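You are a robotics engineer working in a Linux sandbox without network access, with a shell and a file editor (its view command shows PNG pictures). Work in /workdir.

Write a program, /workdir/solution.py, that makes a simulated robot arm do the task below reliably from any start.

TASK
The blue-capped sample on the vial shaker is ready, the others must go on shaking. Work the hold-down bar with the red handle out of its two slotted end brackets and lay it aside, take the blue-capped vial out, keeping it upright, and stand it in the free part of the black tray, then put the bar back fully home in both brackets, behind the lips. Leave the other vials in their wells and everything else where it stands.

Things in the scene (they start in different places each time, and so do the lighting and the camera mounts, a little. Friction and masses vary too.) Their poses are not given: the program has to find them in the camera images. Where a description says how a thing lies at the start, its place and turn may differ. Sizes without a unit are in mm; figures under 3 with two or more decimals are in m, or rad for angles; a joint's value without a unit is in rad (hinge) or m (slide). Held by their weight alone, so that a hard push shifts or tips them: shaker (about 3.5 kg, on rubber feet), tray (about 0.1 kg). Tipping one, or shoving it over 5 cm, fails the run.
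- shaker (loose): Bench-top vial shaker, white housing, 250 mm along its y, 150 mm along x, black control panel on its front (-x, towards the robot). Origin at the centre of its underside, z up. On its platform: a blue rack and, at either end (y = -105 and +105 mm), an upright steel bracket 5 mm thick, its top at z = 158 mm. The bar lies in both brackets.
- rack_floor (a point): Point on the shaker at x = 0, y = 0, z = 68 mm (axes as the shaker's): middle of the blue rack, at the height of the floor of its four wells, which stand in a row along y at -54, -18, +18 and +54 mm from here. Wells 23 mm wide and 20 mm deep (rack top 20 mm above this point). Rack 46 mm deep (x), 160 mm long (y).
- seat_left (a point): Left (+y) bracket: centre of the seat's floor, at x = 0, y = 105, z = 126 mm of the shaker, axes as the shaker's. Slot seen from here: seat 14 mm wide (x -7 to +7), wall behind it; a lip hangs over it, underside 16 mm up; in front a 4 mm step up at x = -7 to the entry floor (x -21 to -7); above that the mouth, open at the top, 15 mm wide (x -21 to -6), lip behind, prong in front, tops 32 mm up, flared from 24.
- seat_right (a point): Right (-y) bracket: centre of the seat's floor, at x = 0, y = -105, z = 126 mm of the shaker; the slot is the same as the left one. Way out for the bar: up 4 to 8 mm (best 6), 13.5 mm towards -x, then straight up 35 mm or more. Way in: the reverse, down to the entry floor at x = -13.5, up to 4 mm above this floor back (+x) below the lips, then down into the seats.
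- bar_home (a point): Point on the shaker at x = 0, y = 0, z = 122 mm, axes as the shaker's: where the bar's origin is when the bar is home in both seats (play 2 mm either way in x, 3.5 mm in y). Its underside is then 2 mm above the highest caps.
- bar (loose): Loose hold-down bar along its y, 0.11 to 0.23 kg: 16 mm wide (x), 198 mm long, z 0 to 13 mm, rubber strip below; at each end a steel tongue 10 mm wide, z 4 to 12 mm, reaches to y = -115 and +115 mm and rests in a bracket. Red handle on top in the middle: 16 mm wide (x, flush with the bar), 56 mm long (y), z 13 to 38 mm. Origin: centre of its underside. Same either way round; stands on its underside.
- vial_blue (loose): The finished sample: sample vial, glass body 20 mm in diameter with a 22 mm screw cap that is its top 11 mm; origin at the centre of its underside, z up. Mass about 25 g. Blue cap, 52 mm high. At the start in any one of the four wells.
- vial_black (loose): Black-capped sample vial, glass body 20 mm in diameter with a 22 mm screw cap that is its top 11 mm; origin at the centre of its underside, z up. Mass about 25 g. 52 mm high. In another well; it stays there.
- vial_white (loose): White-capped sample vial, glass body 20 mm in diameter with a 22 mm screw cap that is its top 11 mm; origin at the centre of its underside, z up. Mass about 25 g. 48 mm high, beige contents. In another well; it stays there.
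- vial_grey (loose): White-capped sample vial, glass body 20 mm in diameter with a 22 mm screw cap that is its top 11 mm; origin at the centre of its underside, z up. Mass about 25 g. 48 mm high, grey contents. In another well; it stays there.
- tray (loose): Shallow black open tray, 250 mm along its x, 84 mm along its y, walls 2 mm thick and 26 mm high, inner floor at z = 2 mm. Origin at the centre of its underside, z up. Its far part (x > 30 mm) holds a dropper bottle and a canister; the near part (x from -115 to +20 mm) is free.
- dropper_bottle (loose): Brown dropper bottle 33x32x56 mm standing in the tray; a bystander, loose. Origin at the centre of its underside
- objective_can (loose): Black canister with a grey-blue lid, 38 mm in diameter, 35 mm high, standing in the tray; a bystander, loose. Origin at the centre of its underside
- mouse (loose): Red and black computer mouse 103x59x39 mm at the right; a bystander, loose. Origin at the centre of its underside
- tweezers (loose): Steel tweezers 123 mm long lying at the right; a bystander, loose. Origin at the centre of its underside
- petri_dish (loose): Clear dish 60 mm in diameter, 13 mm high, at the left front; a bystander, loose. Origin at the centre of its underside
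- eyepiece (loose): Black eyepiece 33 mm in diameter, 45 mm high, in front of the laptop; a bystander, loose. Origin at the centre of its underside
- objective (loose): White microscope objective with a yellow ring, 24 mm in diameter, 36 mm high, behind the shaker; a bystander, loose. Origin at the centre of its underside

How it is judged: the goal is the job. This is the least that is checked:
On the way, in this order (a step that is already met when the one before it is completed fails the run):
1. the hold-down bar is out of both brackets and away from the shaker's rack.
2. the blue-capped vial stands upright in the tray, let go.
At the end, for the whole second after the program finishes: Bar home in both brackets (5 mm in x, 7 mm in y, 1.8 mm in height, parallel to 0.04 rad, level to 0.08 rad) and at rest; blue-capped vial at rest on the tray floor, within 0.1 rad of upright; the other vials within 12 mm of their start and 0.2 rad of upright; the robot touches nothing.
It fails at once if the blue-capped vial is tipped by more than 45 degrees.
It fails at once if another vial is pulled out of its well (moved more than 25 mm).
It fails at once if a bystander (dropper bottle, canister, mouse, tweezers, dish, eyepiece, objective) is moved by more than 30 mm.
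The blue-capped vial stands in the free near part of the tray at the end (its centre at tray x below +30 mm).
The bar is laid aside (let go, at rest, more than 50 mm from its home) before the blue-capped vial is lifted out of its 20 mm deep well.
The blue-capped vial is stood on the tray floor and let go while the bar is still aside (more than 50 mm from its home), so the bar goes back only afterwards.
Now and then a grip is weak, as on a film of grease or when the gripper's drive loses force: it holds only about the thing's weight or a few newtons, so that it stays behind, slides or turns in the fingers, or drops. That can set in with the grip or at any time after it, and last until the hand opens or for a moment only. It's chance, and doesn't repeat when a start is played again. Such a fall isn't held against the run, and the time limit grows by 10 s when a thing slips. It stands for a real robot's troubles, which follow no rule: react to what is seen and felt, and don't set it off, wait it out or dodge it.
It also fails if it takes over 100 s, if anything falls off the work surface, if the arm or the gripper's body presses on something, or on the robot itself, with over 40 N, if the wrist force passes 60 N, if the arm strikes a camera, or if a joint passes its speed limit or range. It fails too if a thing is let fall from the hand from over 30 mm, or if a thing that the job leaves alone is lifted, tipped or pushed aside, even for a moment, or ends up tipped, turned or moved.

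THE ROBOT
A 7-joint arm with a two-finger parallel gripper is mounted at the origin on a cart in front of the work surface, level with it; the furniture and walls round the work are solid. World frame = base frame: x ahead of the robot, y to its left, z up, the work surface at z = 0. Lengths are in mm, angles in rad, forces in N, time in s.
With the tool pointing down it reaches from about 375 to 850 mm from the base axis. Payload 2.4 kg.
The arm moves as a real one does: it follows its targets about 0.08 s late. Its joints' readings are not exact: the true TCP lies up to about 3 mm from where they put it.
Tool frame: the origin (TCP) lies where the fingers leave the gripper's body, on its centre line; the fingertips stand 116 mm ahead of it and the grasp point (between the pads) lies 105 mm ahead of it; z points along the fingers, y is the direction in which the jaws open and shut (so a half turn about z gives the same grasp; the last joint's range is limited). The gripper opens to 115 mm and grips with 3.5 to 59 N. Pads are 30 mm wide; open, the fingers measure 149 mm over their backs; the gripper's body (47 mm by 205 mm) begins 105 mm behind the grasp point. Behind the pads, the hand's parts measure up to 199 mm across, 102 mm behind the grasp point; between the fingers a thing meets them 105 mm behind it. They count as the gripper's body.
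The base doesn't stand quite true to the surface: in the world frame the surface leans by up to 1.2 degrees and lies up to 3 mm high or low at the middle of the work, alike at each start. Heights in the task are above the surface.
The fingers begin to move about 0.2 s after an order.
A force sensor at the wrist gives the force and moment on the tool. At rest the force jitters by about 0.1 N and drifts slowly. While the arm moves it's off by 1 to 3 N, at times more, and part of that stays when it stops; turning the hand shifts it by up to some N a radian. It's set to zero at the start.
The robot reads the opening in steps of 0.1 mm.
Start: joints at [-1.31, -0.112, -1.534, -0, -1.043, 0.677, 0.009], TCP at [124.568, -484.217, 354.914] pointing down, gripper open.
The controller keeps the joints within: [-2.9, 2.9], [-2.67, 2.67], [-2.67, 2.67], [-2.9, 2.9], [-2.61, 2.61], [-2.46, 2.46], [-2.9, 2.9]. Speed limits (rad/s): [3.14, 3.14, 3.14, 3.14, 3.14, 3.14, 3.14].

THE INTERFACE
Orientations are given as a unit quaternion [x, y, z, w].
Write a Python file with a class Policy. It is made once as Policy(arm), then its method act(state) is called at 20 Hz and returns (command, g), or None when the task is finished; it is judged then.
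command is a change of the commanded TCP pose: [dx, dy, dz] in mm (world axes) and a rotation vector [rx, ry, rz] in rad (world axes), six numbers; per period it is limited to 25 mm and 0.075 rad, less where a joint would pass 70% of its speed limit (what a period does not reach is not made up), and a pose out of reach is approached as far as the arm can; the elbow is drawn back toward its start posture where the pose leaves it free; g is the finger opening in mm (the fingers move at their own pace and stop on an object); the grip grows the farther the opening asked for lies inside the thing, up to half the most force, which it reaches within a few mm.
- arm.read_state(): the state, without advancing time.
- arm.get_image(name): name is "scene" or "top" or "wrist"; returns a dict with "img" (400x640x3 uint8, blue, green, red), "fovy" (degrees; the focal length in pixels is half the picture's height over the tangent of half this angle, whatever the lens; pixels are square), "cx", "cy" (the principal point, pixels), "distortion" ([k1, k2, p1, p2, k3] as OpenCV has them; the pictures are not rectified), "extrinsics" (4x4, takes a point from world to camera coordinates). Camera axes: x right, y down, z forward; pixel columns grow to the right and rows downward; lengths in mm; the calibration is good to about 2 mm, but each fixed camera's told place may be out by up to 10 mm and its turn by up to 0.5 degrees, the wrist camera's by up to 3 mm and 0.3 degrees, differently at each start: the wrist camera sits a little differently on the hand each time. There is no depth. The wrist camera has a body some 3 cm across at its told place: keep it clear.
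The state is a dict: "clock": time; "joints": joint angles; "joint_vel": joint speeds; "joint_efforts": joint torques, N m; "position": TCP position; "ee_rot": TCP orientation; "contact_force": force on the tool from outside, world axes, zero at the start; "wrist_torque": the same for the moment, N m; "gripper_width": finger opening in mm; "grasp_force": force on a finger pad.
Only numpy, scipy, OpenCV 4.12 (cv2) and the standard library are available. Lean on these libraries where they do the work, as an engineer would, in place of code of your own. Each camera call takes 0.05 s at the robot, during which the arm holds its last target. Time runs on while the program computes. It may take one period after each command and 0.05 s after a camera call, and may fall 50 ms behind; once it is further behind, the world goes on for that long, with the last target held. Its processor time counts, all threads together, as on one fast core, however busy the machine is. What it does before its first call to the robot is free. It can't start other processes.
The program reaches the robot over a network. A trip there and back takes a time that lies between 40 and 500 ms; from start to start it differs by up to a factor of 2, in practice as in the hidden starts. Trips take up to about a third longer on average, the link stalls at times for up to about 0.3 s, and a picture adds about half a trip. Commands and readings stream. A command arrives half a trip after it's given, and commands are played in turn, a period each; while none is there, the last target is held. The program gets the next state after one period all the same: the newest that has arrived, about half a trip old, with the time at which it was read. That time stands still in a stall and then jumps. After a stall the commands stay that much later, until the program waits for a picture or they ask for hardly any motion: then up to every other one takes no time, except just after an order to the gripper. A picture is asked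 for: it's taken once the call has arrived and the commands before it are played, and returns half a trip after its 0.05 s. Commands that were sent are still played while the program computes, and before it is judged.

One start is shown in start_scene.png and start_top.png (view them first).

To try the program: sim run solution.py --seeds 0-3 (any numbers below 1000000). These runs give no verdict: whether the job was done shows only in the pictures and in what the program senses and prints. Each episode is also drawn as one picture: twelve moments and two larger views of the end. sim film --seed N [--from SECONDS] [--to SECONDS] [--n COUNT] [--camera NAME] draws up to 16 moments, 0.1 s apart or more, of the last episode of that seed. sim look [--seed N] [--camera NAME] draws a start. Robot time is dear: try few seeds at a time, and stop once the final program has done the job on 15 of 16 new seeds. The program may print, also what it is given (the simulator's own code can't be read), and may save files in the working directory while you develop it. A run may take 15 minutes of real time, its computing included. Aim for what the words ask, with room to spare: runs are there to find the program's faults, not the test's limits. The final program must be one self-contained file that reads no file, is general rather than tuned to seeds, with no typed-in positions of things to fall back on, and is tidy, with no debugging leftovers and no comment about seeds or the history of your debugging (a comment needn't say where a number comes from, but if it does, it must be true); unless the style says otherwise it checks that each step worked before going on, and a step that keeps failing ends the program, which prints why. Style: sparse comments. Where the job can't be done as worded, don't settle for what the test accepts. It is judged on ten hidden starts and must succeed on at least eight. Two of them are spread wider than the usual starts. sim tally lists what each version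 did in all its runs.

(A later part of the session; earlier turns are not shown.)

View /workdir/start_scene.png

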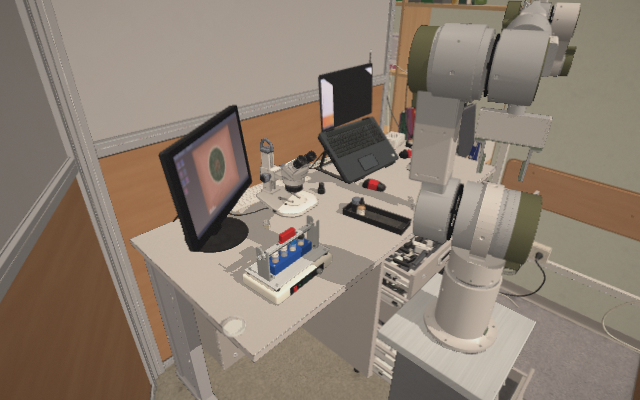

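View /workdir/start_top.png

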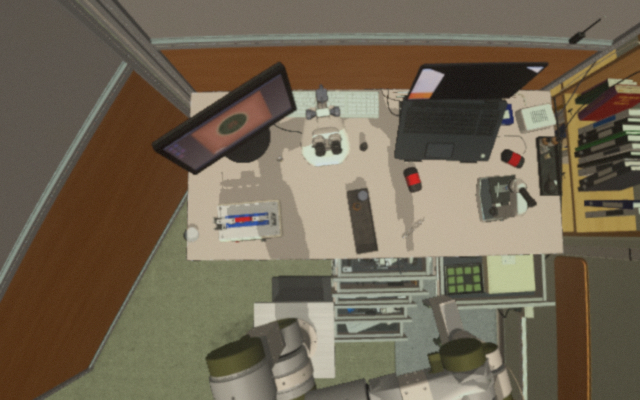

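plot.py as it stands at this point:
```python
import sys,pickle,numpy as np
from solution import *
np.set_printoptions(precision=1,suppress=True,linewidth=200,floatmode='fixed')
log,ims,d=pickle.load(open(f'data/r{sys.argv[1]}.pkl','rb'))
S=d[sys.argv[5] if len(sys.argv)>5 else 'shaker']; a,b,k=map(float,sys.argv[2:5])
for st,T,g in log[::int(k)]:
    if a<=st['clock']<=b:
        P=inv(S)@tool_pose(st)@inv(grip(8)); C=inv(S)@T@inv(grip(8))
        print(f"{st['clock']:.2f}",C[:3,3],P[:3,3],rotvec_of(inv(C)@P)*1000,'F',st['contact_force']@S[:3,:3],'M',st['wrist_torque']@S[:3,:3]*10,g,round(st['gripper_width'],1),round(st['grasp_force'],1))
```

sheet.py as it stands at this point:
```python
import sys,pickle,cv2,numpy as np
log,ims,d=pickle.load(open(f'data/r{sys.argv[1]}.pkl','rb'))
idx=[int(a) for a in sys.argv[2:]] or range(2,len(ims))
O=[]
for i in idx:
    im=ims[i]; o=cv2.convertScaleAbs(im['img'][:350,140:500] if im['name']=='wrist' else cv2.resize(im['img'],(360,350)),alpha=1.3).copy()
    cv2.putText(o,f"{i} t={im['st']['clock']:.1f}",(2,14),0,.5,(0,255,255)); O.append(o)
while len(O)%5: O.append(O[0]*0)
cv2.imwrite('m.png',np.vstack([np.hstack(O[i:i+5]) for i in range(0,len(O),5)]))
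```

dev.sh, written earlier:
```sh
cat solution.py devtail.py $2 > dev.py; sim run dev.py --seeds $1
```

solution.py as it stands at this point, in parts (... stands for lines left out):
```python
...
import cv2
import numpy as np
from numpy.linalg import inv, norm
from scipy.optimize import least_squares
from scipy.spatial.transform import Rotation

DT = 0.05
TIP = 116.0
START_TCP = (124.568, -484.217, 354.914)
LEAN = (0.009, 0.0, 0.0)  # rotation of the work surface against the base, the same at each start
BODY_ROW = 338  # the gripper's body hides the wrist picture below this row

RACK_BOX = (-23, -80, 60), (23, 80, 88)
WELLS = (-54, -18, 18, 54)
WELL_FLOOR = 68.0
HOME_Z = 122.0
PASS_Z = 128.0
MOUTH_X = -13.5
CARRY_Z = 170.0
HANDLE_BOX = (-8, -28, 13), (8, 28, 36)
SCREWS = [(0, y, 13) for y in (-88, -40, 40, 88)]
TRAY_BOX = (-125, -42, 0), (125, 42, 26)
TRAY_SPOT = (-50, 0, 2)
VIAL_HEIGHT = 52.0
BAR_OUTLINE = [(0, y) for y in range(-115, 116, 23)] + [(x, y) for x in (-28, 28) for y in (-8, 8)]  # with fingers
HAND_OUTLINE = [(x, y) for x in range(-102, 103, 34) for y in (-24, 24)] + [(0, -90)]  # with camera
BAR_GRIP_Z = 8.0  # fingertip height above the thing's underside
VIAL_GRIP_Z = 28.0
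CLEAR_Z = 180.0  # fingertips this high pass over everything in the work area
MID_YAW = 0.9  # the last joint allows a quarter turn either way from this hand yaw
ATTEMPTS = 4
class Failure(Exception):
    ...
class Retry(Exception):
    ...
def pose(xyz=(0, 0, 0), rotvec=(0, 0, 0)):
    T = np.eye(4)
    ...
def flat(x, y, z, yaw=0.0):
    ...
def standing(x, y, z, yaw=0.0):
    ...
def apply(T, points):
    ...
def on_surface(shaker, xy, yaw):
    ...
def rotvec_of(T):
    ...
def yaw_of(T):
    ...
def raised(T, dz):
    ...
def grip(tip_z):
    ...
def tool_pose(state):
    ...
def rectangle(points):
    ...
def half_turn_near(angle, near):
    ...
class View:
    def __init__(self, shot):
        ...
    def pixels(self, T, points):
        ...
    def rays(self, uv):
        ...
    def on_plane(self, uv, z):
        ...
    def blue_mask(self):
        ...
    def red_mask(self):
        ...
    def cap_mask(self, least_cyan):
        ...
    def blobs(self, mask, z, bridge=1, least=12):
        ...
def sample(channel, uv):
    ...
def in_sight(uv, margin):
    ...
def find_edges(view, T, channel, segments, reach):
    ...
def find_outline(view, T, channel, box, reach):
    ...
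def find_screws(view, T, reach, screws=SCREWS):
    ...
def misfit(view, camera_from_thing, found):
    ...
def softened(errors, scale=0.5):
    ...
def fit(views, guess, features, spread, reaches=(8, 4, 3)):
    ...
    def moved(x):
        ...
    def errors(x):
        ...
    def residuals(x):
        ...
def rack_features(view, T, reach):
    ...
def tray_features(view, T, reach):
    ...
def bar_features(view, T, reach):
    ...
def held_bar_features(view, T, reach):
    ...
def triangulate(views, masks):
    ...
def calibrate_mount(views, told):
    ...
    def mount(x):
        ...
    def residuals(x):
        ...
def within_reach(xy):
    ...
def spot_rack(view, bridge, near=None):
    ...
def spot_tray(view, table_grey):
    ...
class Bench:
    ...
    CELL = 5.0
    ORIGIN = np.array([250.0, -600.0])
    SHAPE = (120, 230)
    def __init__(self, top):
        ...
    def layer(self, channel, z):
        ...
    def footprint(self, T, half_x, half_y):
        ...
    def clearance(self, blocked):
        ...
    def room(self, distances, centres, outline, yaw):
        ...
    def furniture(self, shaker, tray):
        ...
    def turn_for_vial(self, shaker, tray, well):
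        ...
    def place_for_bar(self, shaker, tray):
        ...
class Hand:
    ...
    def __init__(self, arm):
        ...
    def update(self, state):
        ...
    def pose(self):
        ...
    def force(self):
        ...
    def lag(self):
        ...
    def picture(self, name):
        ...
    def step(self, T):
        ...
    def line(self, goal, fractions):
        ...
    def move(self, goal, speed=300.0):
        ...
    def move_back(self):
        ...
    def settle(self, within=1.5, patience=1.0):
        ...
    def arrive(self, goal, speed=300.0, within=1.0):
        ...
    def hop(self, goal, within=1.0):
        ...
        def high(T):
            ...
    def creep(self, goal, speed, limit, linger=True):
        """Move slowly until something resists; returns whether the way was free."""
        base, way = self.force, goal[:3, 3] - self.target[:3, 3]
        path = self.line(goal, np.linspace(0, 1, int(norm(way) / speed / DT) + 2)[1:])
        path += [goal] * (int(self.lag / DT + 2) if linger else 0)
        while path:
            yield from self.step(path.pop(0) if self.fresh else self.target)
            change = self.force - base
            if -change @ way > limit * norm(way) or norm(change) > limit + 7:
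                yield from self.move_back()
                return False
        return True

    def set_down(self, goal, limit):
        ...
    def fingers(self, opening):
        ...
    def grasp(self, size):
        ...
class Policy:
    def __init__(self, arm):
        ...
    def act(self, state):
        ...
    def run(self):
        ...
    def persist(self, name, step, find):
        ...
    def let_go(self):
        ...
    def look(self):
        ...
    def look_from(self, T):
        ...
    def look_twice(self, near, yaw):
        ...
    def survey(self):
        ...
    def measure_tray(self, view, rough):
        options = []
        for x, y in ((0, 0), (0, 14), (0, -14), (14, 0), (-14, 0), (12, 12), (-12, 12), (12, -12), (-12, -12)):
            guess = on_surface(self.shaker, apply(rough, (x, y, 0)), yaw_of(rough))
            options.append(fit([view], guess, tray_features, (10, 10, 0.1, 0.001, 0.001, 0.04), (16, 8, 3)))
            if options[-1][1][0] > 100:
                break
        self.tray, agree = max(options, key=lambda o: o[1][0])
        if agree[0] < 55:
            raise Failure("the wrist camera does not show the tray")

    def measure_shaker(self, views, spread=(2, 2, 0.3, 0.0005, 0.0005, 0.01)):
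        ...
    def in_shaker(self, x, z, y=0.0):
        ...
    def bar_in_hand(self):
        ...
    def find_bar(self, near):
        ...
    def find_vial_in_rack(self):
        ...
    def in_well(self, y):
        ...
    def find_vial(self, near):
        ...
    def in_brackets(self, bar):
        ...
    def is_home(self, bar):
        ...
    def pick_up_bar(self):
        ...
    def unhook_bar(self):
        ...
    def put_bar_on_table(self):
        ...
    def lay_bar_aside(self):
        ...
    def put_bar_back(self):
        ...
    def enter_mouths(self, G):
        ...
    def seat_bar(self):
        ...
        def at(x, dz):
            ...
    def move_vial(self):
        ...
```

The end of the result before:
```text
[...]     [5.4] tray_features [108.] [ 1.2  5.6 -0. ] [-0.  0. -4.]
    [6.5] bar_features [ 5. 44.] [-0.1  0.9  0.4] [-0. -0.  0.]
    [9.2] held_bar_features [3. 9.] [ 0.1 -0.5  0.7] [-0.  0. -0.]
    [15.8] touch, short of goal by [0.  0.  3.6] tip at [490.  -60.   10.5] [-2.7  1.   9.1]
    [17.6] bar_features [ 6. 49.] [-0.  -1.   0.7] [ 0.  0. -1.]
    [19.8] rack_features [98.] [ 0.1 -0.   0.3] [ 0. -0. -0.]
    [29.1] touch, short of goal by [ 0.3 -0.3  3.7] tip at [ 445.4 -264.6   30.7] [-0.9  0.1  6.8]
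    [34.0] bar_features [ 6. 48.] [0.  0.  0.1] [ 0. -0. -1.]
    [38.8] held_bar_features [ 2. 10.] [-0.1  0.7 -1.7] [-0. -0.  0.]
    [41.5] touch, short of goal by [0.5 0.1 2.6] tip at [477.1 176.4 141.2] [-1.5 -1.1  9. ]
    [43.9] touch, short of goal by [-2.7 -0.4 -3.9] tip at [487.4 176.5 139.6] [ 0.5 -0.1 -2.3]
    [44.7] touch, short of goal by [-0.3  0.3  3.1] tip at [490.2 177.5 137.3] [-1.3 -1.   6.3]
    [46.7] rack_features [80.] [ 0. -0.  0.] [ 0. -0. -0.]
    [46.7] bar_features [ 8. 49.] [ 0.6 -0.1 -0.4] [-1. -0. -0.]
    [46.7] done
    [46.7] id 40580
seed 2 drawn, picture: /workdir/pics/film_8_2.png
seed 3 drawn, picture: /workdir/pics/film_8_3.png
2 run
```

```bash
cd /workdir; python3 plot.py 40580 40.5 45.5 2;  python3 plot.py 536764 24 33 3 tray; python3 sheet.py 536764
```

View /workdir/m.png

```text
40.57 [-13.5  -0.7 130.3] [-13.4  -0.7 131.7] [ 0.0 -0.1 -0.3] F [-0.5 -0.4 -1.4] M [ 0.1 -0.2  0.0] 6 15.9 29.5
40.67 [-13.5  -0.7 129.7] [-13.3  -0.7 131.2] [ 0.2 -0.6 -0.3] F [ 0.0 -0.4 -1.3] M [ 0.0 -0.1 -0.0] 6 15.9 29.5
40.77 [-13.5  -0.7 129.0] [-13.5  -0.7 130.4] [ 0.0 -0.1 -0.3] F [-0.2  0.2 -1.4] M [-0.0 -0.1  0.1] 6 15.9 29.5
40.87 [-13.5  -0.7 128.3] [-13.5  -0.8 129.7] [ 0.0 -0.1 -0.3] F [-0.1  0.2 -1.0] M [ 0.1 -0.1 -0.1] 6 15.9 29.5
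40.96 [-13.5  -0.7 127.6] [-13.5  -0.8 129.0] [-0.0 -0.1 -0.4] F [ 0.2  0.0 -1.3] M [ 0.1 -0.1 -0.1] 6 15.9 29.5
41.07 [-13.5  -0.7 126.9] [-13.5  -0.8 128.2] [-0.0 -0.1 -0.4] F [-0.3  0.1 -1.5] M [ 0.1 -0.2  0.0] 6 15.9 29.5
41.17 [-13.5  -0.7 126.3] [-13.5  -0.8 127.6] [ 0.1 -0.0 -0.3] F [ 0.1 -0.4 -0.1] M [0.9 0.2 0.1] 6 15.9 29.5
41.27 [-13.5  -0.7 125.6] [-13.2  -0.6 127.4] [ 0.3 -0.7 -0.1] F [-0.1 -0.6  1.3] M [2.1 0.8 0.4] 6 15.9 29.5
41.37 [-13.5  -0.7 124.9] [-13.1  -0.6 127.1] [ 0.5 -1.1  0.2] F [-0.6 -1.0  3.5] M [3.6 1.8 0.7] 6 15.9 29.5
41.47 [-12.9  -0.5 126.9] [-12.9  -0.5 126.9] [-0.0 -0.0 -0.0] F [-1.1 -0.9  7.0] M [3.8 3.2 0.8] 6 15.9 29.5
41.57 [-13.0  -0.5 127.5] [-12.9  -0.5 126.8] [ 0.2 -0.4  0.0] F [-1.8 -0.9 10.3] M [3.4 4.8 0.7] 6 15.9 29.5
41.67 [-13.3  -0.5 128.6] [-12.9  -0.5 126.8] [ 0.5 -1.1  0.1] F [-1.9 -1.0 10.5] M [3.4 5.0 0.7] 6 15.9 29.5
41.77 [-13.5  -0.5 129.2] [-12.9  -0.5 126.8] [ 0.7 -1.5  0.2] F [-1.8 -0.9 10.5] M [3.3 5.1 0.8] 6 15.9 29.5
41.87 [-13.5  -0.5 129.2] [-12.9  -0.5 126.8] [ 0.7 -1.5  0.1] F [-1.8 -0.9 10.7] M [3.3 4.9 0.8] 6 15.9 29.5
41.97 [-13.5  -0.5 129.2] [-12.9  -0.5 126.8] [ 0.7 -1.6  0.1] F [-1.9 -0.9 10.6] M [3.3 4.9 0.8] 6 15.9 29.5
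42.07 [-13.5  -0.5 129.2] [-12.9  -0.5 126.8] [ 0.7 -1.6  0.1] F [-1.8 -1.1 10.5] M [3.3 4.9 0.8] 6 15.9 29.5
42.17 [-13.5  -0.5 129.2] [-12.9  -0.5 126.8] [ 0.7 -1.6  0.1] F [-1.8 -0.8 10.6] M [3.4 4.9 0.8] 6 15.9 29.5
42.27 [-13.5  -0.5 129.2] [-12.9  -0.5 126.8] [ 0.7 -1.5  0.2] F [-1.9 -1.0 10.7] M [3.4 5.0 0.8] 6 15.9 29.5
42.37 [-13.5  -0.5 129.2] [-12.9  -0.5 126.8] [ 0.7 -1.5  0.1] F [-1.9 -1.0 10.5] M [3.3 5.0 0.8] 6 15.9 29.5
42.47 [-13.5  -0.5 129.2] [-12.9  -0.5 126.8] [ 0.7 -1.5  0.1] F [-1.9 -0.9 10.5] M [3.3 4.9 0.8] 6 15.9 29.5
42.57 [-13.5  -0.5 129.2] [-12.9  -0.5 126.8] [ 0.6 -1.5  0.2] F [-1.9 -0.9 10.6] M [3.3 5.0 0.8] 6 15.9 29.5
42.67 [-12.5  -0.5 129.2] [-12.9  -0.5 126.8] [ 0.7 -1.6  0.2] F [-1.9 -0.9 10.6] M [3.3 4.9 0.8] 6 15.9 29.5
42.77 [-11.4  -0.5 129.2] [-12.9  -0.5 126.8] [ 0.7 -1.5  0.2] F [-1.7 -1.0  9.8] M [3.3 4.8 0.8] 6 15.9 29.5
42.87 [-10.3  -0.5 129.2] [-12.5  -0.3 126.9] [ 0.8 -1.7 -0.3] F [-1.1 -0.4  4.8] M [4.0 2.5 0.3] 6 15.9 29.5
42.97 [ -9.3  -0.5 129.2] [-11.8  -0.2 126.9] [ 0.9 -1.2 -0.2] F [-1.1  0.1  5.8] M [5.4 2.8 0.1] 6 15.9 29.5
43.07 [ -8.2  -0.5 129.2] [-11.1  -0.3 126.9] [ 0.7 -0.6 -0.1] F [-1.7 -0.2  5.5] M [5.3 2.9 0.2] 6 15.9 29.5
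43.17 [ -7.1  -0.5 129.2] [ -9.9  -0.3 126.9] [ 0.7 -0.7 -0.2] F [-0.7  0.0  6.4] M [5.2 2.7 0.0] 6 15.9 29.5
43.27 [ -6.1  -0.5 129.2] [ -8.9  -0.3 126.9] [ 0.6 -0.7 -0.2] F [-0.7 -0.2  6.4] M [5.2 2.7 0.1] 6 15.9 29.5
43.37 [ -5.0  -0.5 129.2] [ -7.8  -0.3 126.8] [ 0.6 -0.6 -0.2] F [-1.5 -0.1  6.0] M [ 5.2  2.9 -0.1] 6 15.9 29.5
43.47 [ -4.0  -0.5 129.2] [ -6.8  -0.3 126.9] [ 0.6 -0.6 -0.2] F [-1.3 -0.3  6.3] M [5.0 3.0 0.0] 6 15.9 29.5
43.57 [ -2.9  -0.5 129.2] [ -5.8  -0.3 126.8] [ 0.5 -0.3 -0.2] F [-0.7  0.2  5.9] M [ 4.9  3.1 -0.0] 6 15.9 29.5
43.67 [ -1.8  -0.5 129.2] [ -4.8  -0.3 126.7] [ 0.5 -0.2 -0.2] F [-0.8 -0.6  5.7] M [4.6 3.0 0.0] 6 15.9 29.5
43.77 [ -0.8  -0.5 129.2] [ -3.8  -0.4 126.6] [ 0.4 -0.0 -0.3] F [-1.3 -0.0  5.5] M [4.2 3.0 0.0] 6 15.9 29.5
43.87 [ -2.7  -0.7 125.8] [ -2.7  -0.7 125.8] [ 0.0 -0.0 -0.0] F [ 0.7 -0.2 -1.7] M [-0.2 -2.1  0.0] 6 15.9 29.5
43.97 [ -2.3  -0.7 125.0] [ -2.6  -1.0 125.7] [-0.8  3.1 -0.1] F [ 0.1 -0.7 -1.6] M [ 0.1 -0.0 -0.0] 6 15.9 29.5
44.07 [ -1.9  -0.6 124.2] [ -2.1  -0.9 126.0] [-0.6  2.3 -0.1] F [-0.3  0.1 -1.1] M [ 0.1  0.2 -0.0] 6 15.9 29.5
44.16 [ -1.5  -0.6 123.5] [ -2.6  -1.1 124.7] [-0.9  3.4 -0.3] F [ 0.1  0.1 -1.9] M [-0.1 -0.4  0.1] 6 15.9 29.5
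44.27 [ -1.1  -0.6 122.7] [ -1.5  -0.6 124.9] [ 0.0  0.4 -0.2] F [ 0.2  0.5 -1.4] M [ 0.3 -0.5  0.0] 6 15.9 29.5
44.37 [ -0.7  -0.6 121.9] [ -1.2  -0.6 124.4] [ 0.2 -0.4 -0.3] F [ 0.2  0.2 -1.6] M [0.0 0.0 0.0] 6 15.9 29.5
44.47 [ -0.3  -0.6 121.1] [ -0.7  -0.5 124.0] [ 0.4 -1.7 -0.4] F [ 0.1  0.0 -1.4] M [-0.1 -0.1  0.0] 6 15.9 29.5
44.57 [  0.1  -0.5 120.3] [ -0.1  -0.2 123.2] [ 0.8 -2.2 -0.2] F [-0.5 -0.1  0.9] M [1.8 0.3 0.2] 6 15.9 29.5
44.67 [ -0.0  -0.2 123.0] [  0.3  -0.1 123.0] [ 0.1 -0.2 -0.3] F [-1.3 -0.8  6.3] M [3.4 3.1 0.3] 38 15.9 29.5
44.77 [ -0.0  -0.2 123.0] [  0.5   0.0 122.9] [ 0.1 -0.2 -0.4] F [-2.0 -0.7 10.8] M [3.6 5.1 0.1] 38 15.9 29.5
44.87 [ -0.0  -0.2 123.0] [  0.5   0.0 122.9] [ 0.2 -0.2 -0.5] F [-2.0 -0.6 10.4] M [3.8 4.9 0.1] 38 15.9 29.5
44.97 [ -0.0  -0.2 123.0] [  0.7  -0.0 122.8] [ 0.0 -0.7 -0.6] F [-1.3 -0.2  1.1] M [ 0.5  1.2 -0.1] 38 16.4 0.2
45.07 [ -0.0  -0.2 123.0] [ -0.8  -0.6 121.0] [-1.2  3.0 -0.7] F [-1.2 -0.7 -1.2] M [-0.4  1.1  0.1] 38 25.4 0.0
45.17 [ -0.0  -0.2 123.0] [  0.9  -0.1 122.4] [-0.1 -1.0 -0.5] F [0.6 0.1 0.2] M [-0.0 -0.2  0.1] 38 35.6 0.0
45.27 [ -0.0  -0.2 123.0] [ -0.2  -0.4 121.3] [-0.7  1.6 -0.6] F [ 0.3 -0.2 -1.0] M [-0.0  0.3  0.0] 38 37.8 0.0
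45.37 [ -0.0  -0.2 124.0] [  0.8  -0.1 122.2] [-0.1 -0.8 -0.5] F [1.1 0.4 0.2] M [ 0.3 -0.7  0.0] 38 38.0 0.0
45.47 [ -0.0  -0.2 130.4] [  0.1  -0.3 121.5] [-0.6  1.0 -0.6] F [-0.0  0.0  0.1] M [ 0.1  0.0 -0.1] 38 38.0 0.0
24.12 [-105.0  370.7   88.7] [-104.8  370.4   88.5] [ 0.0  0.1 -0.9] F [ 0.0 -0.1  0.1] M [-0.0  0.0 -0.1] 11 34.0 0.0
24.24 [-105.0  370.7   88.7] [-104.7  370.5   88.7] [ 0.2 -0.2 -0.9] F [ 0.1 -0.1  0.4] M [ 0.1 -0.2 -0.1] 11 26.4 0.0
24.42 [-105.0  370.7   89.1] [-104.7  370.4   88.6] [ 0.1 -0.1 -0.9] F [ 0.0 -0.3  0.2] M [ 0.1 -0.2  0.0] 11 21.0 29.5
24.57 [-105.0  370.7   94.4] [-104.7  370.4   88.6] [ 0.1 -0.1 -0.9] F [ 0.1 -0.1  0.3] M [ 0.1 -0.1 -0.0] 11 21.0 29.5
24.72 [-105.0  370.7  102.4] [-104.8  370.4   88.6] [ 0.1 -0.1 -0.9] F [ 0.1 -0.2  0.1] M [ 0.1 -0.1 -0.1] 11 21.0 29.5
24.87 [-105.0  370.7  109.0] [-106.1  369.7   91.7] [-1.9  3.8 -0.9] F [ 0.4  0.2 -1.1] M [ 0.5 -1.1 -0.1] 11 21.0 29.5
25.02 [-105.0  370.7  112.0] [-104.5  370.7  103.7] [ 0.2 -0.4 -0.7] F [ 0.0  1.3 -0.4] M [ 0.3 -0.2 -0.1] 11 21.0 29.5
25.17 [-105.0  370.9  128.8] [-104.3  370.9  110.2] [ 0.8 -1.4 -0.5] F [ 0.4  0.2 -0.0] M [ 0.1 -0.1 -0.1] 11 21.0 29.5
25.32 [-105.1  371.2  155.4] [-106.9  369.6  114.3] [-2.4  5.0 -0.5] F [-0.8 -0.8 -3.2] M [-0.1  0.4  0.1] 11 21.0 29.5
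25.47 [-105.2  371.4  180.0] [-105.3  370.7  137.8] [-0.3  0.8 -0.0] F [-0.5 -0.4 -1.2] M [ 0.1 -0.3 -0.1] 11 21.0 29.5
25.62 [-105.2  371.5  190.8] [-104.1  371.6  167.1] [ 1.6 -2.8  0.5] F [-0.3  0.7  0.3] M [ 0.2 -0.1 -0.0] 11 21.0 29.5
25.77 [-104.3  365.0  190.8] [-103.8  371.9  188.1] [ 2.1 -3.9 -0.3] F [ 0.9 -0.3  1.1] M [ 0.1 -0.1 -0.1] 11 21.0 29.5
25.92 [-101.6  346.8  190.9] [-104.8  371.5  191.7] [ 1.0 -1.5 -0.1] F [ 1.1 -0.4 -1.4] M [ 0.2 -0.2 -0.0] 11 21.0 29.5
26.07 [-97.5 319.1 191.0] [-103.6  362.1  193.1] [ 0.9 -1.2  3.4] F [-0.5  0.3  1.3] M [ 0.7 -0.4 -0.0] 11 21.0 29.5
26.22 [-92.3 284.1 191.1] [-101.1  338.4  191.8] [-0.4  1.4  1.2] F [-0.7  1.2 -0.7] M [ 0.5 -0.2 -0.0] 11 21.0 29.5
26.37 [-86.3 244.1 191.2] [-96.3 307.2 192.0] [-0.2  1.1 -0.4] F [ 0.1  0.8 -1.8] M [ 0.4 -0.0 -0.0] 11 21.0 29.5
26.52 [-80.0 201.1 191.4] [-90.7 270.0 192.4] [-0.1  0.7 -1.0] F [0.2 0.6 0.1] M [0.4 0.0 0.0] 11 21.0 29.5
26.67 [-73.5 157.4 191.5] [-84.5 228.6 192.7] [ 0.1  0.4 -1.5] F [1.6 1.4 0.8] M [ 0.2 -0.0  0.0] 11 21.0 29.5
26.82 [-67.2 115.1 191.6] [-78.0 185.1 192.9] [ 0.1  0.3 -1.8] F [-0.2 -0.8  1.6] M [ 0.1 -0.1  0.0] 11 21.0 29.5
26.97 [-61.5  76.5 191.8] [-73.5 141.5 193.1] [ 0.2 -0.1 -2.2] F [-1.0 -2.2 -1.3] M [-0.2 -0.1 -0.1] 11 21.5 9.2
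27.12 [-56.6  43.7 191.9] [-68.2 100.5 192.3] [ 0.3  0.4 -2.4] F [-0.7  0.5 -2.5] M [-0.0 -0.2 -0.1] 11 21.8 4.0
27.27 [-53.0  19.0 191.9] [-62.8  63.7 192.4] [-0.1  0.5 -2.6] F [ 0.3  1.2 -2.1] M [-0.4 -0.1 -0.0] 11 21.8 4.0
27.42 [-50.8   4.4 192.0] [-58.4  33.6 192.2] [-0.1  1.0 -2.7] F [-1.9 -0.5 -0.9] M [-0.4 -0.1 -0.1] 11 21.8 4.0
27.57 [-50.4   1.4 190.0] [-54.1  12.2 192.3] [-0.2  0.3 -2.2] F [ 0.6 -1.5 -1.3] M [-0.6 -0.3  0.0] 11 21.8 4.0
27.72 [-50.3   1.2 164.6] [-51.6   2.0 191.8] [-0.1  0.7 -1.7] F [ 0.2 -0.2  0.1] M [-0.6 -0.1 -0.0] 11 21.8 4.0
27.87 [-50.2   0.9 123.0] [-48.2   1.1 188.4] [-1.3 -5.9  0.1] F [-1.2 -0.4  1.7] M [ 0.2 -0.0  0.0] 11 21.8 4.0
28.02 [-50.1   0.5  81.4] [-48.8   1.1 153.4] [-0.4 -3.2  0.1] F [ 0.2  0.0 -0.2] M [ 0.5  0.6 -0.0] 11 21.8 4.0
28.17 [-50.1   0.3  56.0] [-49.6   0.8 108.7] [ 0.1 -0.3  0.0] F [-0.4 -1.1 -0.7] M [ 0.3 -0.3 -0.1] 11 21.8 4.0
28.32 [-50.1   0.3  54.0] [-51.2   0.8  69.4] [ 0.9  3.8 -0.1] F [ 0.1 -1.2 -0.6] M [ 0.2 -0.1 -0.0] 11 21.8 4.0
28.47 [-50.1   0.3  54.0] [-52.5   0.8  52.3] [ 1.4  6.4 -0.3] F [-0.1 -0.1 -2.3] M [0.2 0.4 0.0] 11 21.8 4.0
28.62 [-50.1   0.3  52.5] [-49.2   0.1  53.8] [-0.3 -1.2 -0.2] F [ 1.7 -0.2 -0.7] M [ 0.0 -0.9  0.1] 11 21.8 4.0
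28.77 [-50.1   0.2  48.1] [-48.8  -0.0  54.2] [-0.5 -1.9 -0.2] F [ 0.4 -0.1  0.7] M [-0.0 -0.5 -0.0] 11 21.8 4.0
28.92 [-50.0   0.2  43.7] [-48.9  -0.0  51.7] [-0.7 -3.0 -0.2] F [-0.4  0.2 -0.1] M [ 0.1  0.1 -0.0] 11 21.8 4.0
29.07 [-50.0   0.1  39.3] [-49.5   0.1  46.2] [-0.4 -1.8 -0.2] F [ 0.9 -0.9 -0.6] M [0.1 0.1 0.0] 11 21.8 4.0
29.22 [-50.0   0.1  34.8] [-49.9   0.1  40.9] [-0.3 -0.6 -0.3] F [ 0.2 -0.9  0.5] M [ 0.0 -0.0 -0.1] 11 21.8 4.0
29.37 [-50.0   0.1  30.4] [-50.0   0.0  36.3] [-0.2 -0.2 -0.2] F [ 0.9 -0.6  0.3] M [ 0.1 -0.1  0.0] 11 21.8 4.0
29.52 [-50.0   0.0  26.0] [-50.0  -0.0  31.7] [-0.2 -0.0 -0.2] F [0.4 0.2 0.2] M [ 0.0 -0.1 -0.0] 11 21.8 4.0
29.67 [-50.0   0.0  24.8] [-50.0  -0.0  27.3] [-0.2  0.1 -0.1] F [-0.3 -0.5  0.2] M [ 0.1 -0.1 -0.0] 11 21.8 4.0
29.82 [-50.0   0.0  23.7] [-50.5   0.1  24.8] [ 0.1  1.2 -0.2] F [-0.4 -0.2 -0.6] M [ 0.1  0.1 -0.1] 11 21.8 4.0
29.97 [-50.0   0.0  22.5] [-49.7  -0.1  24.3] [-0.3 -0.7 -0.2] F [-0.3 -0.7  0.0] M [ 0.0 -0.1  0.0] 11 21.8 4.0
30.12 [-50.0  -0.0  21.3] [-50.0  -0.1  22.9] [-0.2 -0.1 -0.2] F [-0.1 -0.4 -0.2] M [ 0.1 -0.1 -0.0] 11 21.8 4.0
30.27 [-50.0  -0.0  20.1] [-50.0  -0.1  21.7] [-0.2 -0.0 -0.2] F [-0.1 -0.2 -0.1] M [ 0.1 -0.0  0.0] 11 21.8 4.0
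30.42 [-50.0  -0.0  19.0] [-49.9  -0.2  20.6] [-0.3 -0.1 -0.2] F [-0.0 -0.2  0.4] M [-0.0  0.2 -0.0] 11 21.8 4.0
30.57 [-50.0  -0.0  17.8] [-49.9  -0.2  19.4] [-0.3 -0.2 -0.3] F [ 0.1 -0.4  0.1] M [0.0 0.0 0.0] 11 21.6 4.0
30.72 [-50.0  -0.0  17.0] [-49.9  -0.1  18.2] [-0.2 -0.1 -0.1] F [-0.4 -0.4  0.6] M [ 0.1 -0.0 -0.1] 11 21.6 4.0
30.87 [-50.0  -0.0  17.0] [-50.0  -0.1  17.0] [-0.2  0.0 -0.1] F [ 0.0 -0.3  0.4] M [ 0.2 -0.2 -0.1] 11 21.6 4.0
31.02 [-50.0  -0.0  17.0] [-50.1  -0.1  16.9] [-0.2  0.3 -0.2] F [ 0.2 -0.4 -0.1] M [ 0.1 -0.2 -0.1] 44 21.5 4.0
31.17 [-50.0  -0.0  17.0] [-50.1  -0.1  16.8] [-0.1  0.3 -0.2] F [ 0.1 -0.3 -0.0] M [ 0.2 -0.1 -0.1] 44 21.5 4.0
31.32 [-50.0  -0.0  17.0] [-50.1  -0.1  16.8] [-0.2  0.3 -0.2] F [ 0.2 -0.4  0.1] M [ 0.2 -0.1 -0.1] 44 26.6 0.0
31.47 [-50.0  -0.0  17.0] [-50.2  -0.1  16.8] [-0.2  0.4 -0.1] F [ 0.2 -0.1  0.0] M [ 0.1 -0.0 -0.1] 44 41.9 0.0
31.62 [-50.0  -0.0  17.0] [-50.1  -0.1  16.8] [-0.2  0.3 -0.1] F [ 0.1 -0.3  0.0] M [-0.0 -0.1 -0.0] 44 43.9 0.0
31.77 [-50.0   0.0  24.0] [-50.1  -0.1  16.8] [-0.2  0.2 -0.2] F [ 0.1 -0.2  0.0] M [ 0.1 -0.1 -0.1] 44 44.0 0.0
31.92 [-50.0   0.1  39.5] [-50.2  -0.1  16.9] [-0.2  0.2 -0.2] F [ 1.0 -0.3 -0.6] M [-0.2 -1.0  0.0] 44 44.0 0.0
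32.07 [-50.1   0.3  55.0] [-53.1   0.7  29.4] [1.3 6.7 0.1] F [-0.5 -0.1 -0.9] M [ 0.2  0.1 -0.0] 44 44.0 0.0
32.22 [-50.1   0.3  62.0] [-48.8  -0.0  50.8] [-0.7 -2.8  0.4] F [0.3 0.5 0.7] M [ 0.1 -0.2 -0.0] 44 44.0 0.0
32.37 [-50.1   0.3  62.0] [-48.8   0.0  62.1] [-0.8 -3.2  0.6] F [0.4 0.4 1.2] M [ 0.0 -0.1 -0.0] 44 44.0 0.0
32.48 [-50.1   0.3  62.0] [-49.5   0.2  62.4] [-0.3 -1.6  0.2] F [ 0.1 -0.3 -0.0] M [ 0.0 -0.2 -0.1] 44 44.0 0.0
32.83 [-50.1   0.5  85.3] [-49.7   0.3  62.6] [-0.3 -1.1 -0.1] F [ 0.1 -0.2  0.4] M [-0.0 -0.4 -0.1] 38 44.0 0.0
32.98 [-50.2   0.9 131.9] [-56.2   1.7  71.0] [ 3.3 14.7 -0.5] F [-2.7  0.4 -4.3] M [ 0.3  1.3 -0.1] 38 44.0 0.0
```

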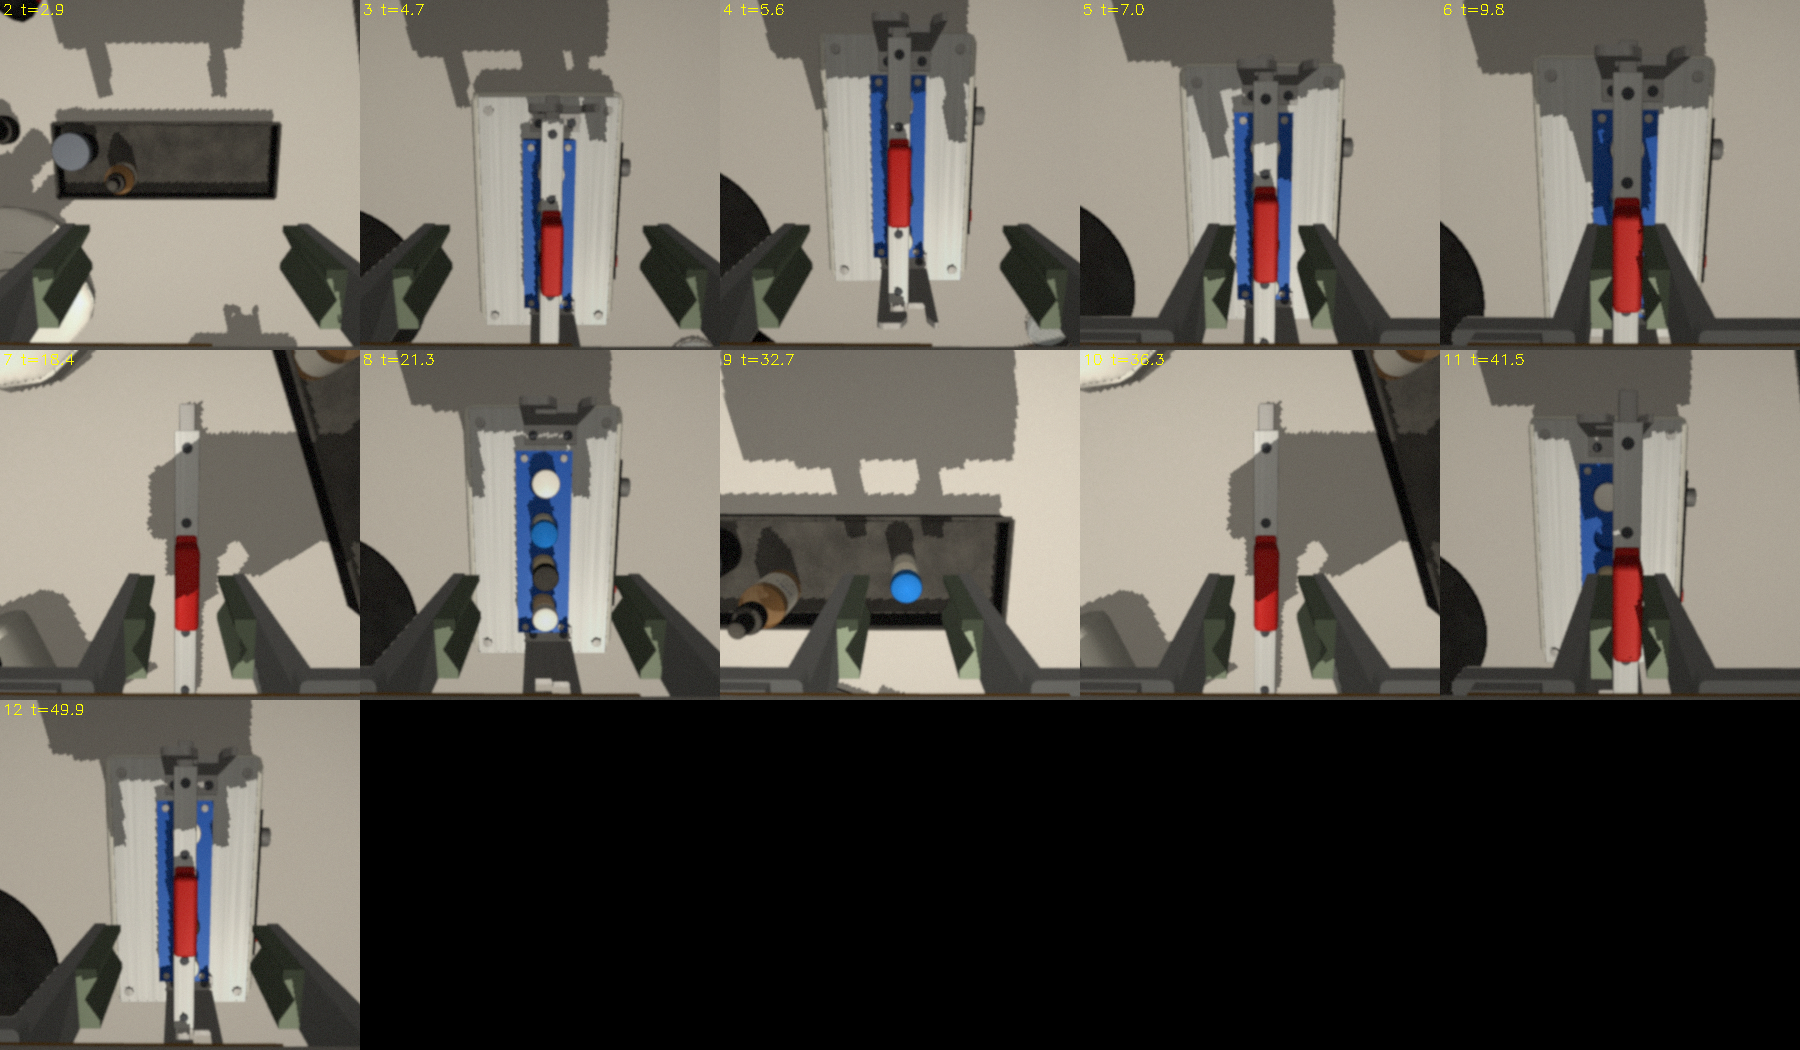

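```bash
cd /workdir; python3 - <<'E'
h=open('head.py').read()
h=h.replace("LEAN = (0.009,","LEAN = (0.011,")
open('head.py','w').write(h)
t=open('tail.py').read()
t=t.replace('''            change = self.force - base
            if -change @ way > limit * norm(way) or norm(change) > limit + 7:''','''            if (base - self.force) @ way > limit * norm(way) or norm(self.force) > norm(base) + limit + 6:''')
t=t.replace("if options[-1][1][0] > 100:","if options[-1][1][0] > 80:")
open('tail.py','w').write(t)
E
cat head.py tail.py > solution.py
mk(){ cat > $1 <<E

_D=Policy
class Policy(_D):
    plan=$2
    def act(s,st):
        r=super().act(st)
        if r is None: return r
        h=s.hand
        if not hasattr(s,'_n'): s._n=0; s._was=False; s._t=0; s._plan=dict(s.plan)
        if h.held_width is not None and not s._was: s._n+=1; s._p0=h.target[:3,3].copy()
        s._was=h.held_width is not None
        if s._was and s._n in s._plan:
            d,z=s._plan[s._n]
            if norm((h.target[:3,3]-s._p0)[:2])>=d and (h.target[2,3]-s._p0[2]>=z if z>=0 else h.target[2,3]-116<-z):
                del s._plan[s._n]; s._t=8; s._w=h.held_width+2.5; print('INJECT',apply(h.target,(0,0,116)))
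        if s._t>0: s._t-=1; return r[0],s._w
        return r
E
}
declare -f mk > mk.sh
mk i1.py "{2:(200,0)}"; mk i2.py "{1:(130,0)}"; sh dev.sh 5 i1.py; sh dev.sh 6 i2.py
```

```text
seed 5: ran (35.03 s, 0.61 s of it while the program computed)
  peaks (forces smoothed over 0.04 s; joint_speed as a share of its limit): {'wrist_N': 38.89, 'joint_speed': 0.43}
  printed:
    [6.2] rack_features [80.5] [-0.3 -0.2  7. ] [0. 0. 1.]
    [6.2] bar_features [ 6. 50.] [-1.3 -0.6 -0.7] [ 0. -0. -5.]
    [6.2] tray_features [97.] [ 3.7 -4.2 -0.1] [-0. -0.  9.]
    [7.4] bar_features [ 6. 49.] [-0.   0.1  0.3] [ 0. -0. -0.]
    [10.4] held_bar_features [ 4. 10.] [0.  0.2 0.3] [-0. -0.  0.]
    [10.8] touch, short of goal by [10.9 -1.3  1.6] tip at [588.1 184.2 144.3] [ 0.7  0.8 -7.2]
    [10.8] laying the bar aside: the bar caught on its way out of the seats
    [14.6] bar_features [4. 0.] [-8.  -1.1  3.5] [169.  -3.  -2.]
    [14.6] bar_features [4. 0.] [-7.9  2.4  2.5] [296.  -3.  -2.]
    [14.6] bar_features [ 3.  13.5] [-4.3  6.3  4.7] [-349.   -1.   33.]
    [14.6] bar_features [ 2.5 18. ] [-4.3  5.4 -7.1] [79.  5. 45.]
    [14.6] bar_features [3.5 0. ] [ -7.5  -4.9 -14.6] [100.  -2.   4.]
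    [16.4] bar_features [3. 1.] [-1.   0.1  0.3] [ 0. -0.  6.]
    [19.0] laying the bar aside: the fingers closed to 36.9 mm
    [22.9] bar_features [5.  0.5] [-8.1 -3.6 -5.2] [304.  -2.   2.]
    [22.9] bar_features [5. 1.] [-8.2 -0.7 -6.5] [134.  -2.   6.]
    [22.9] bar_features [4.5 0. ] [-8.2 -7.3 -3.3] [138.  -2.   4.]
    [22.9] bar_features [4.5 0.5] [ -8.3   4.3 -14.6] [165.  -3.   9.]
    [22.9] bar_features [5.5 0.5] [-7.8  1.   9. ] [213.  -2. -12.]
    [24.9] bar_features [3. 0.] [ 0.4 -0.2 -0.3] [-0. -0. 16.]
    [25.5] laying the bar aside: the hand ran into something
    [29.7] bar_features [4.5 0.5] [-7.9 -6.7  6.3] [442.  -2.  -9.]
    [29.7] bar_features [3.5 2.5] [-7.5 -6.5 22.2] [-103.   -3.    5.]
    [29.7] bar_features [5.5 1.5] [-7.6  5.5 12.4] [-62.  -2.  -7.]
    [29.7] bar_features [3.  2.5] [-8.  -4.4  7.8] [-31.  -2.   9.]
    [29.7] bar_features [6.  0.5] [-7.7 -0.6  9.9] [216.  -2. -18.]
    [31.8] bar_features [3. 0.] [-0.1 -0.2 -0.3] [-0. -0.  8.]
    [32.5] laying the bar aside: the hand ran into something
    [33.6] stopped: laying the bar aside failed 4 times
    [33.6] id 921380
seed 5 drawn, picture: /workdir/pics/film_9_5.png
1 run
seed 6: ran (58.24 s, 0.27 s of it while the program computed)
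  peaks (forces smoothed over 0.04 s; joint_speed as a share of its limit): {'wrist_N': 9.52, 'joint_speed': 0.55}
  printed:
    [6.0] rack_features [80.] [-0.3 -0.5  7. ] [-0. -0. -0.]
    [6.0] bar_features [ 6.  49.5] [ 0.5  0.3 -0.2] [ 0. -0. -2.]
    [6.0] tray_features [108.] [0.7 0.3 0. ] [-0.  0. -5.]
    [7.1] bar_features [ 6. 48.] [-0.   0.5  0.2] [ 0. -0. -2.]
    [9.9] held_bar_features [ 3. 10.] [-0.2  0.4  0. ] [-0. -0.  0.]
    [13.2] INJECT [538.458 114.222 183.576]
    [14.0] laying the bar aside: it slipped out of the fingers
    [17.0] bar_features [ 8. 52.] [-0.1  1.   2.1] [-9. -1. 12.]
    [19.2] bar_features [ 6. 52.] [0.1 0.3 0.3] [0. 0. 1.]
    [25.3] touch, short of goal by [0.1 0.1 4.5] tip at [540.   10.   11.9] [-3.2  1.2  6.7]
    [27.0] bar_features [ 6. 50.] [-0.  -0.2  0.3] [ 0.  0. -0.]
    [29.3] rack_features [98.] [ 0.1 -0.2  0.1] [ 0. -0. -0.]
    [38.5] touch, short of goal by [ 0.2 -0.3  4.1] tip at [ 483.7 -216.2   31. ] [-1.1  0.4  6.7]
    [43.3] bar_features [ 6. 50.] [-0.   0.   0.1] [ 0.  0. -0.]
    [48.4] held_bar_features [ 3. 10.] [-0.2  0.4 -0.4] [-0. -0.  0.]
    [51.1] touch, short of goal by [0.5 0.1 3.3] tip at [537.2 247.6 141.3] [-1.1 -1.1  7.8]
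    [54.8] touch, short of goal by [0.6 0.1 3.1] tip at [551.1 247.  137.4] [-1.2 -1.1  7.5]
    [56.9] rack_features [80.] [-0.  -0.1  0.1] [ 0. -0.  0.]
    [56.9] bar_features [ 8. 50.] [ 1.2  0.1 -0.4] [-0. -0. -1.]
    [56.9] done
    [56.9] id 845121
seed 6 drawn, picture: /workdir/pics/film_10_6.png
1 run
```

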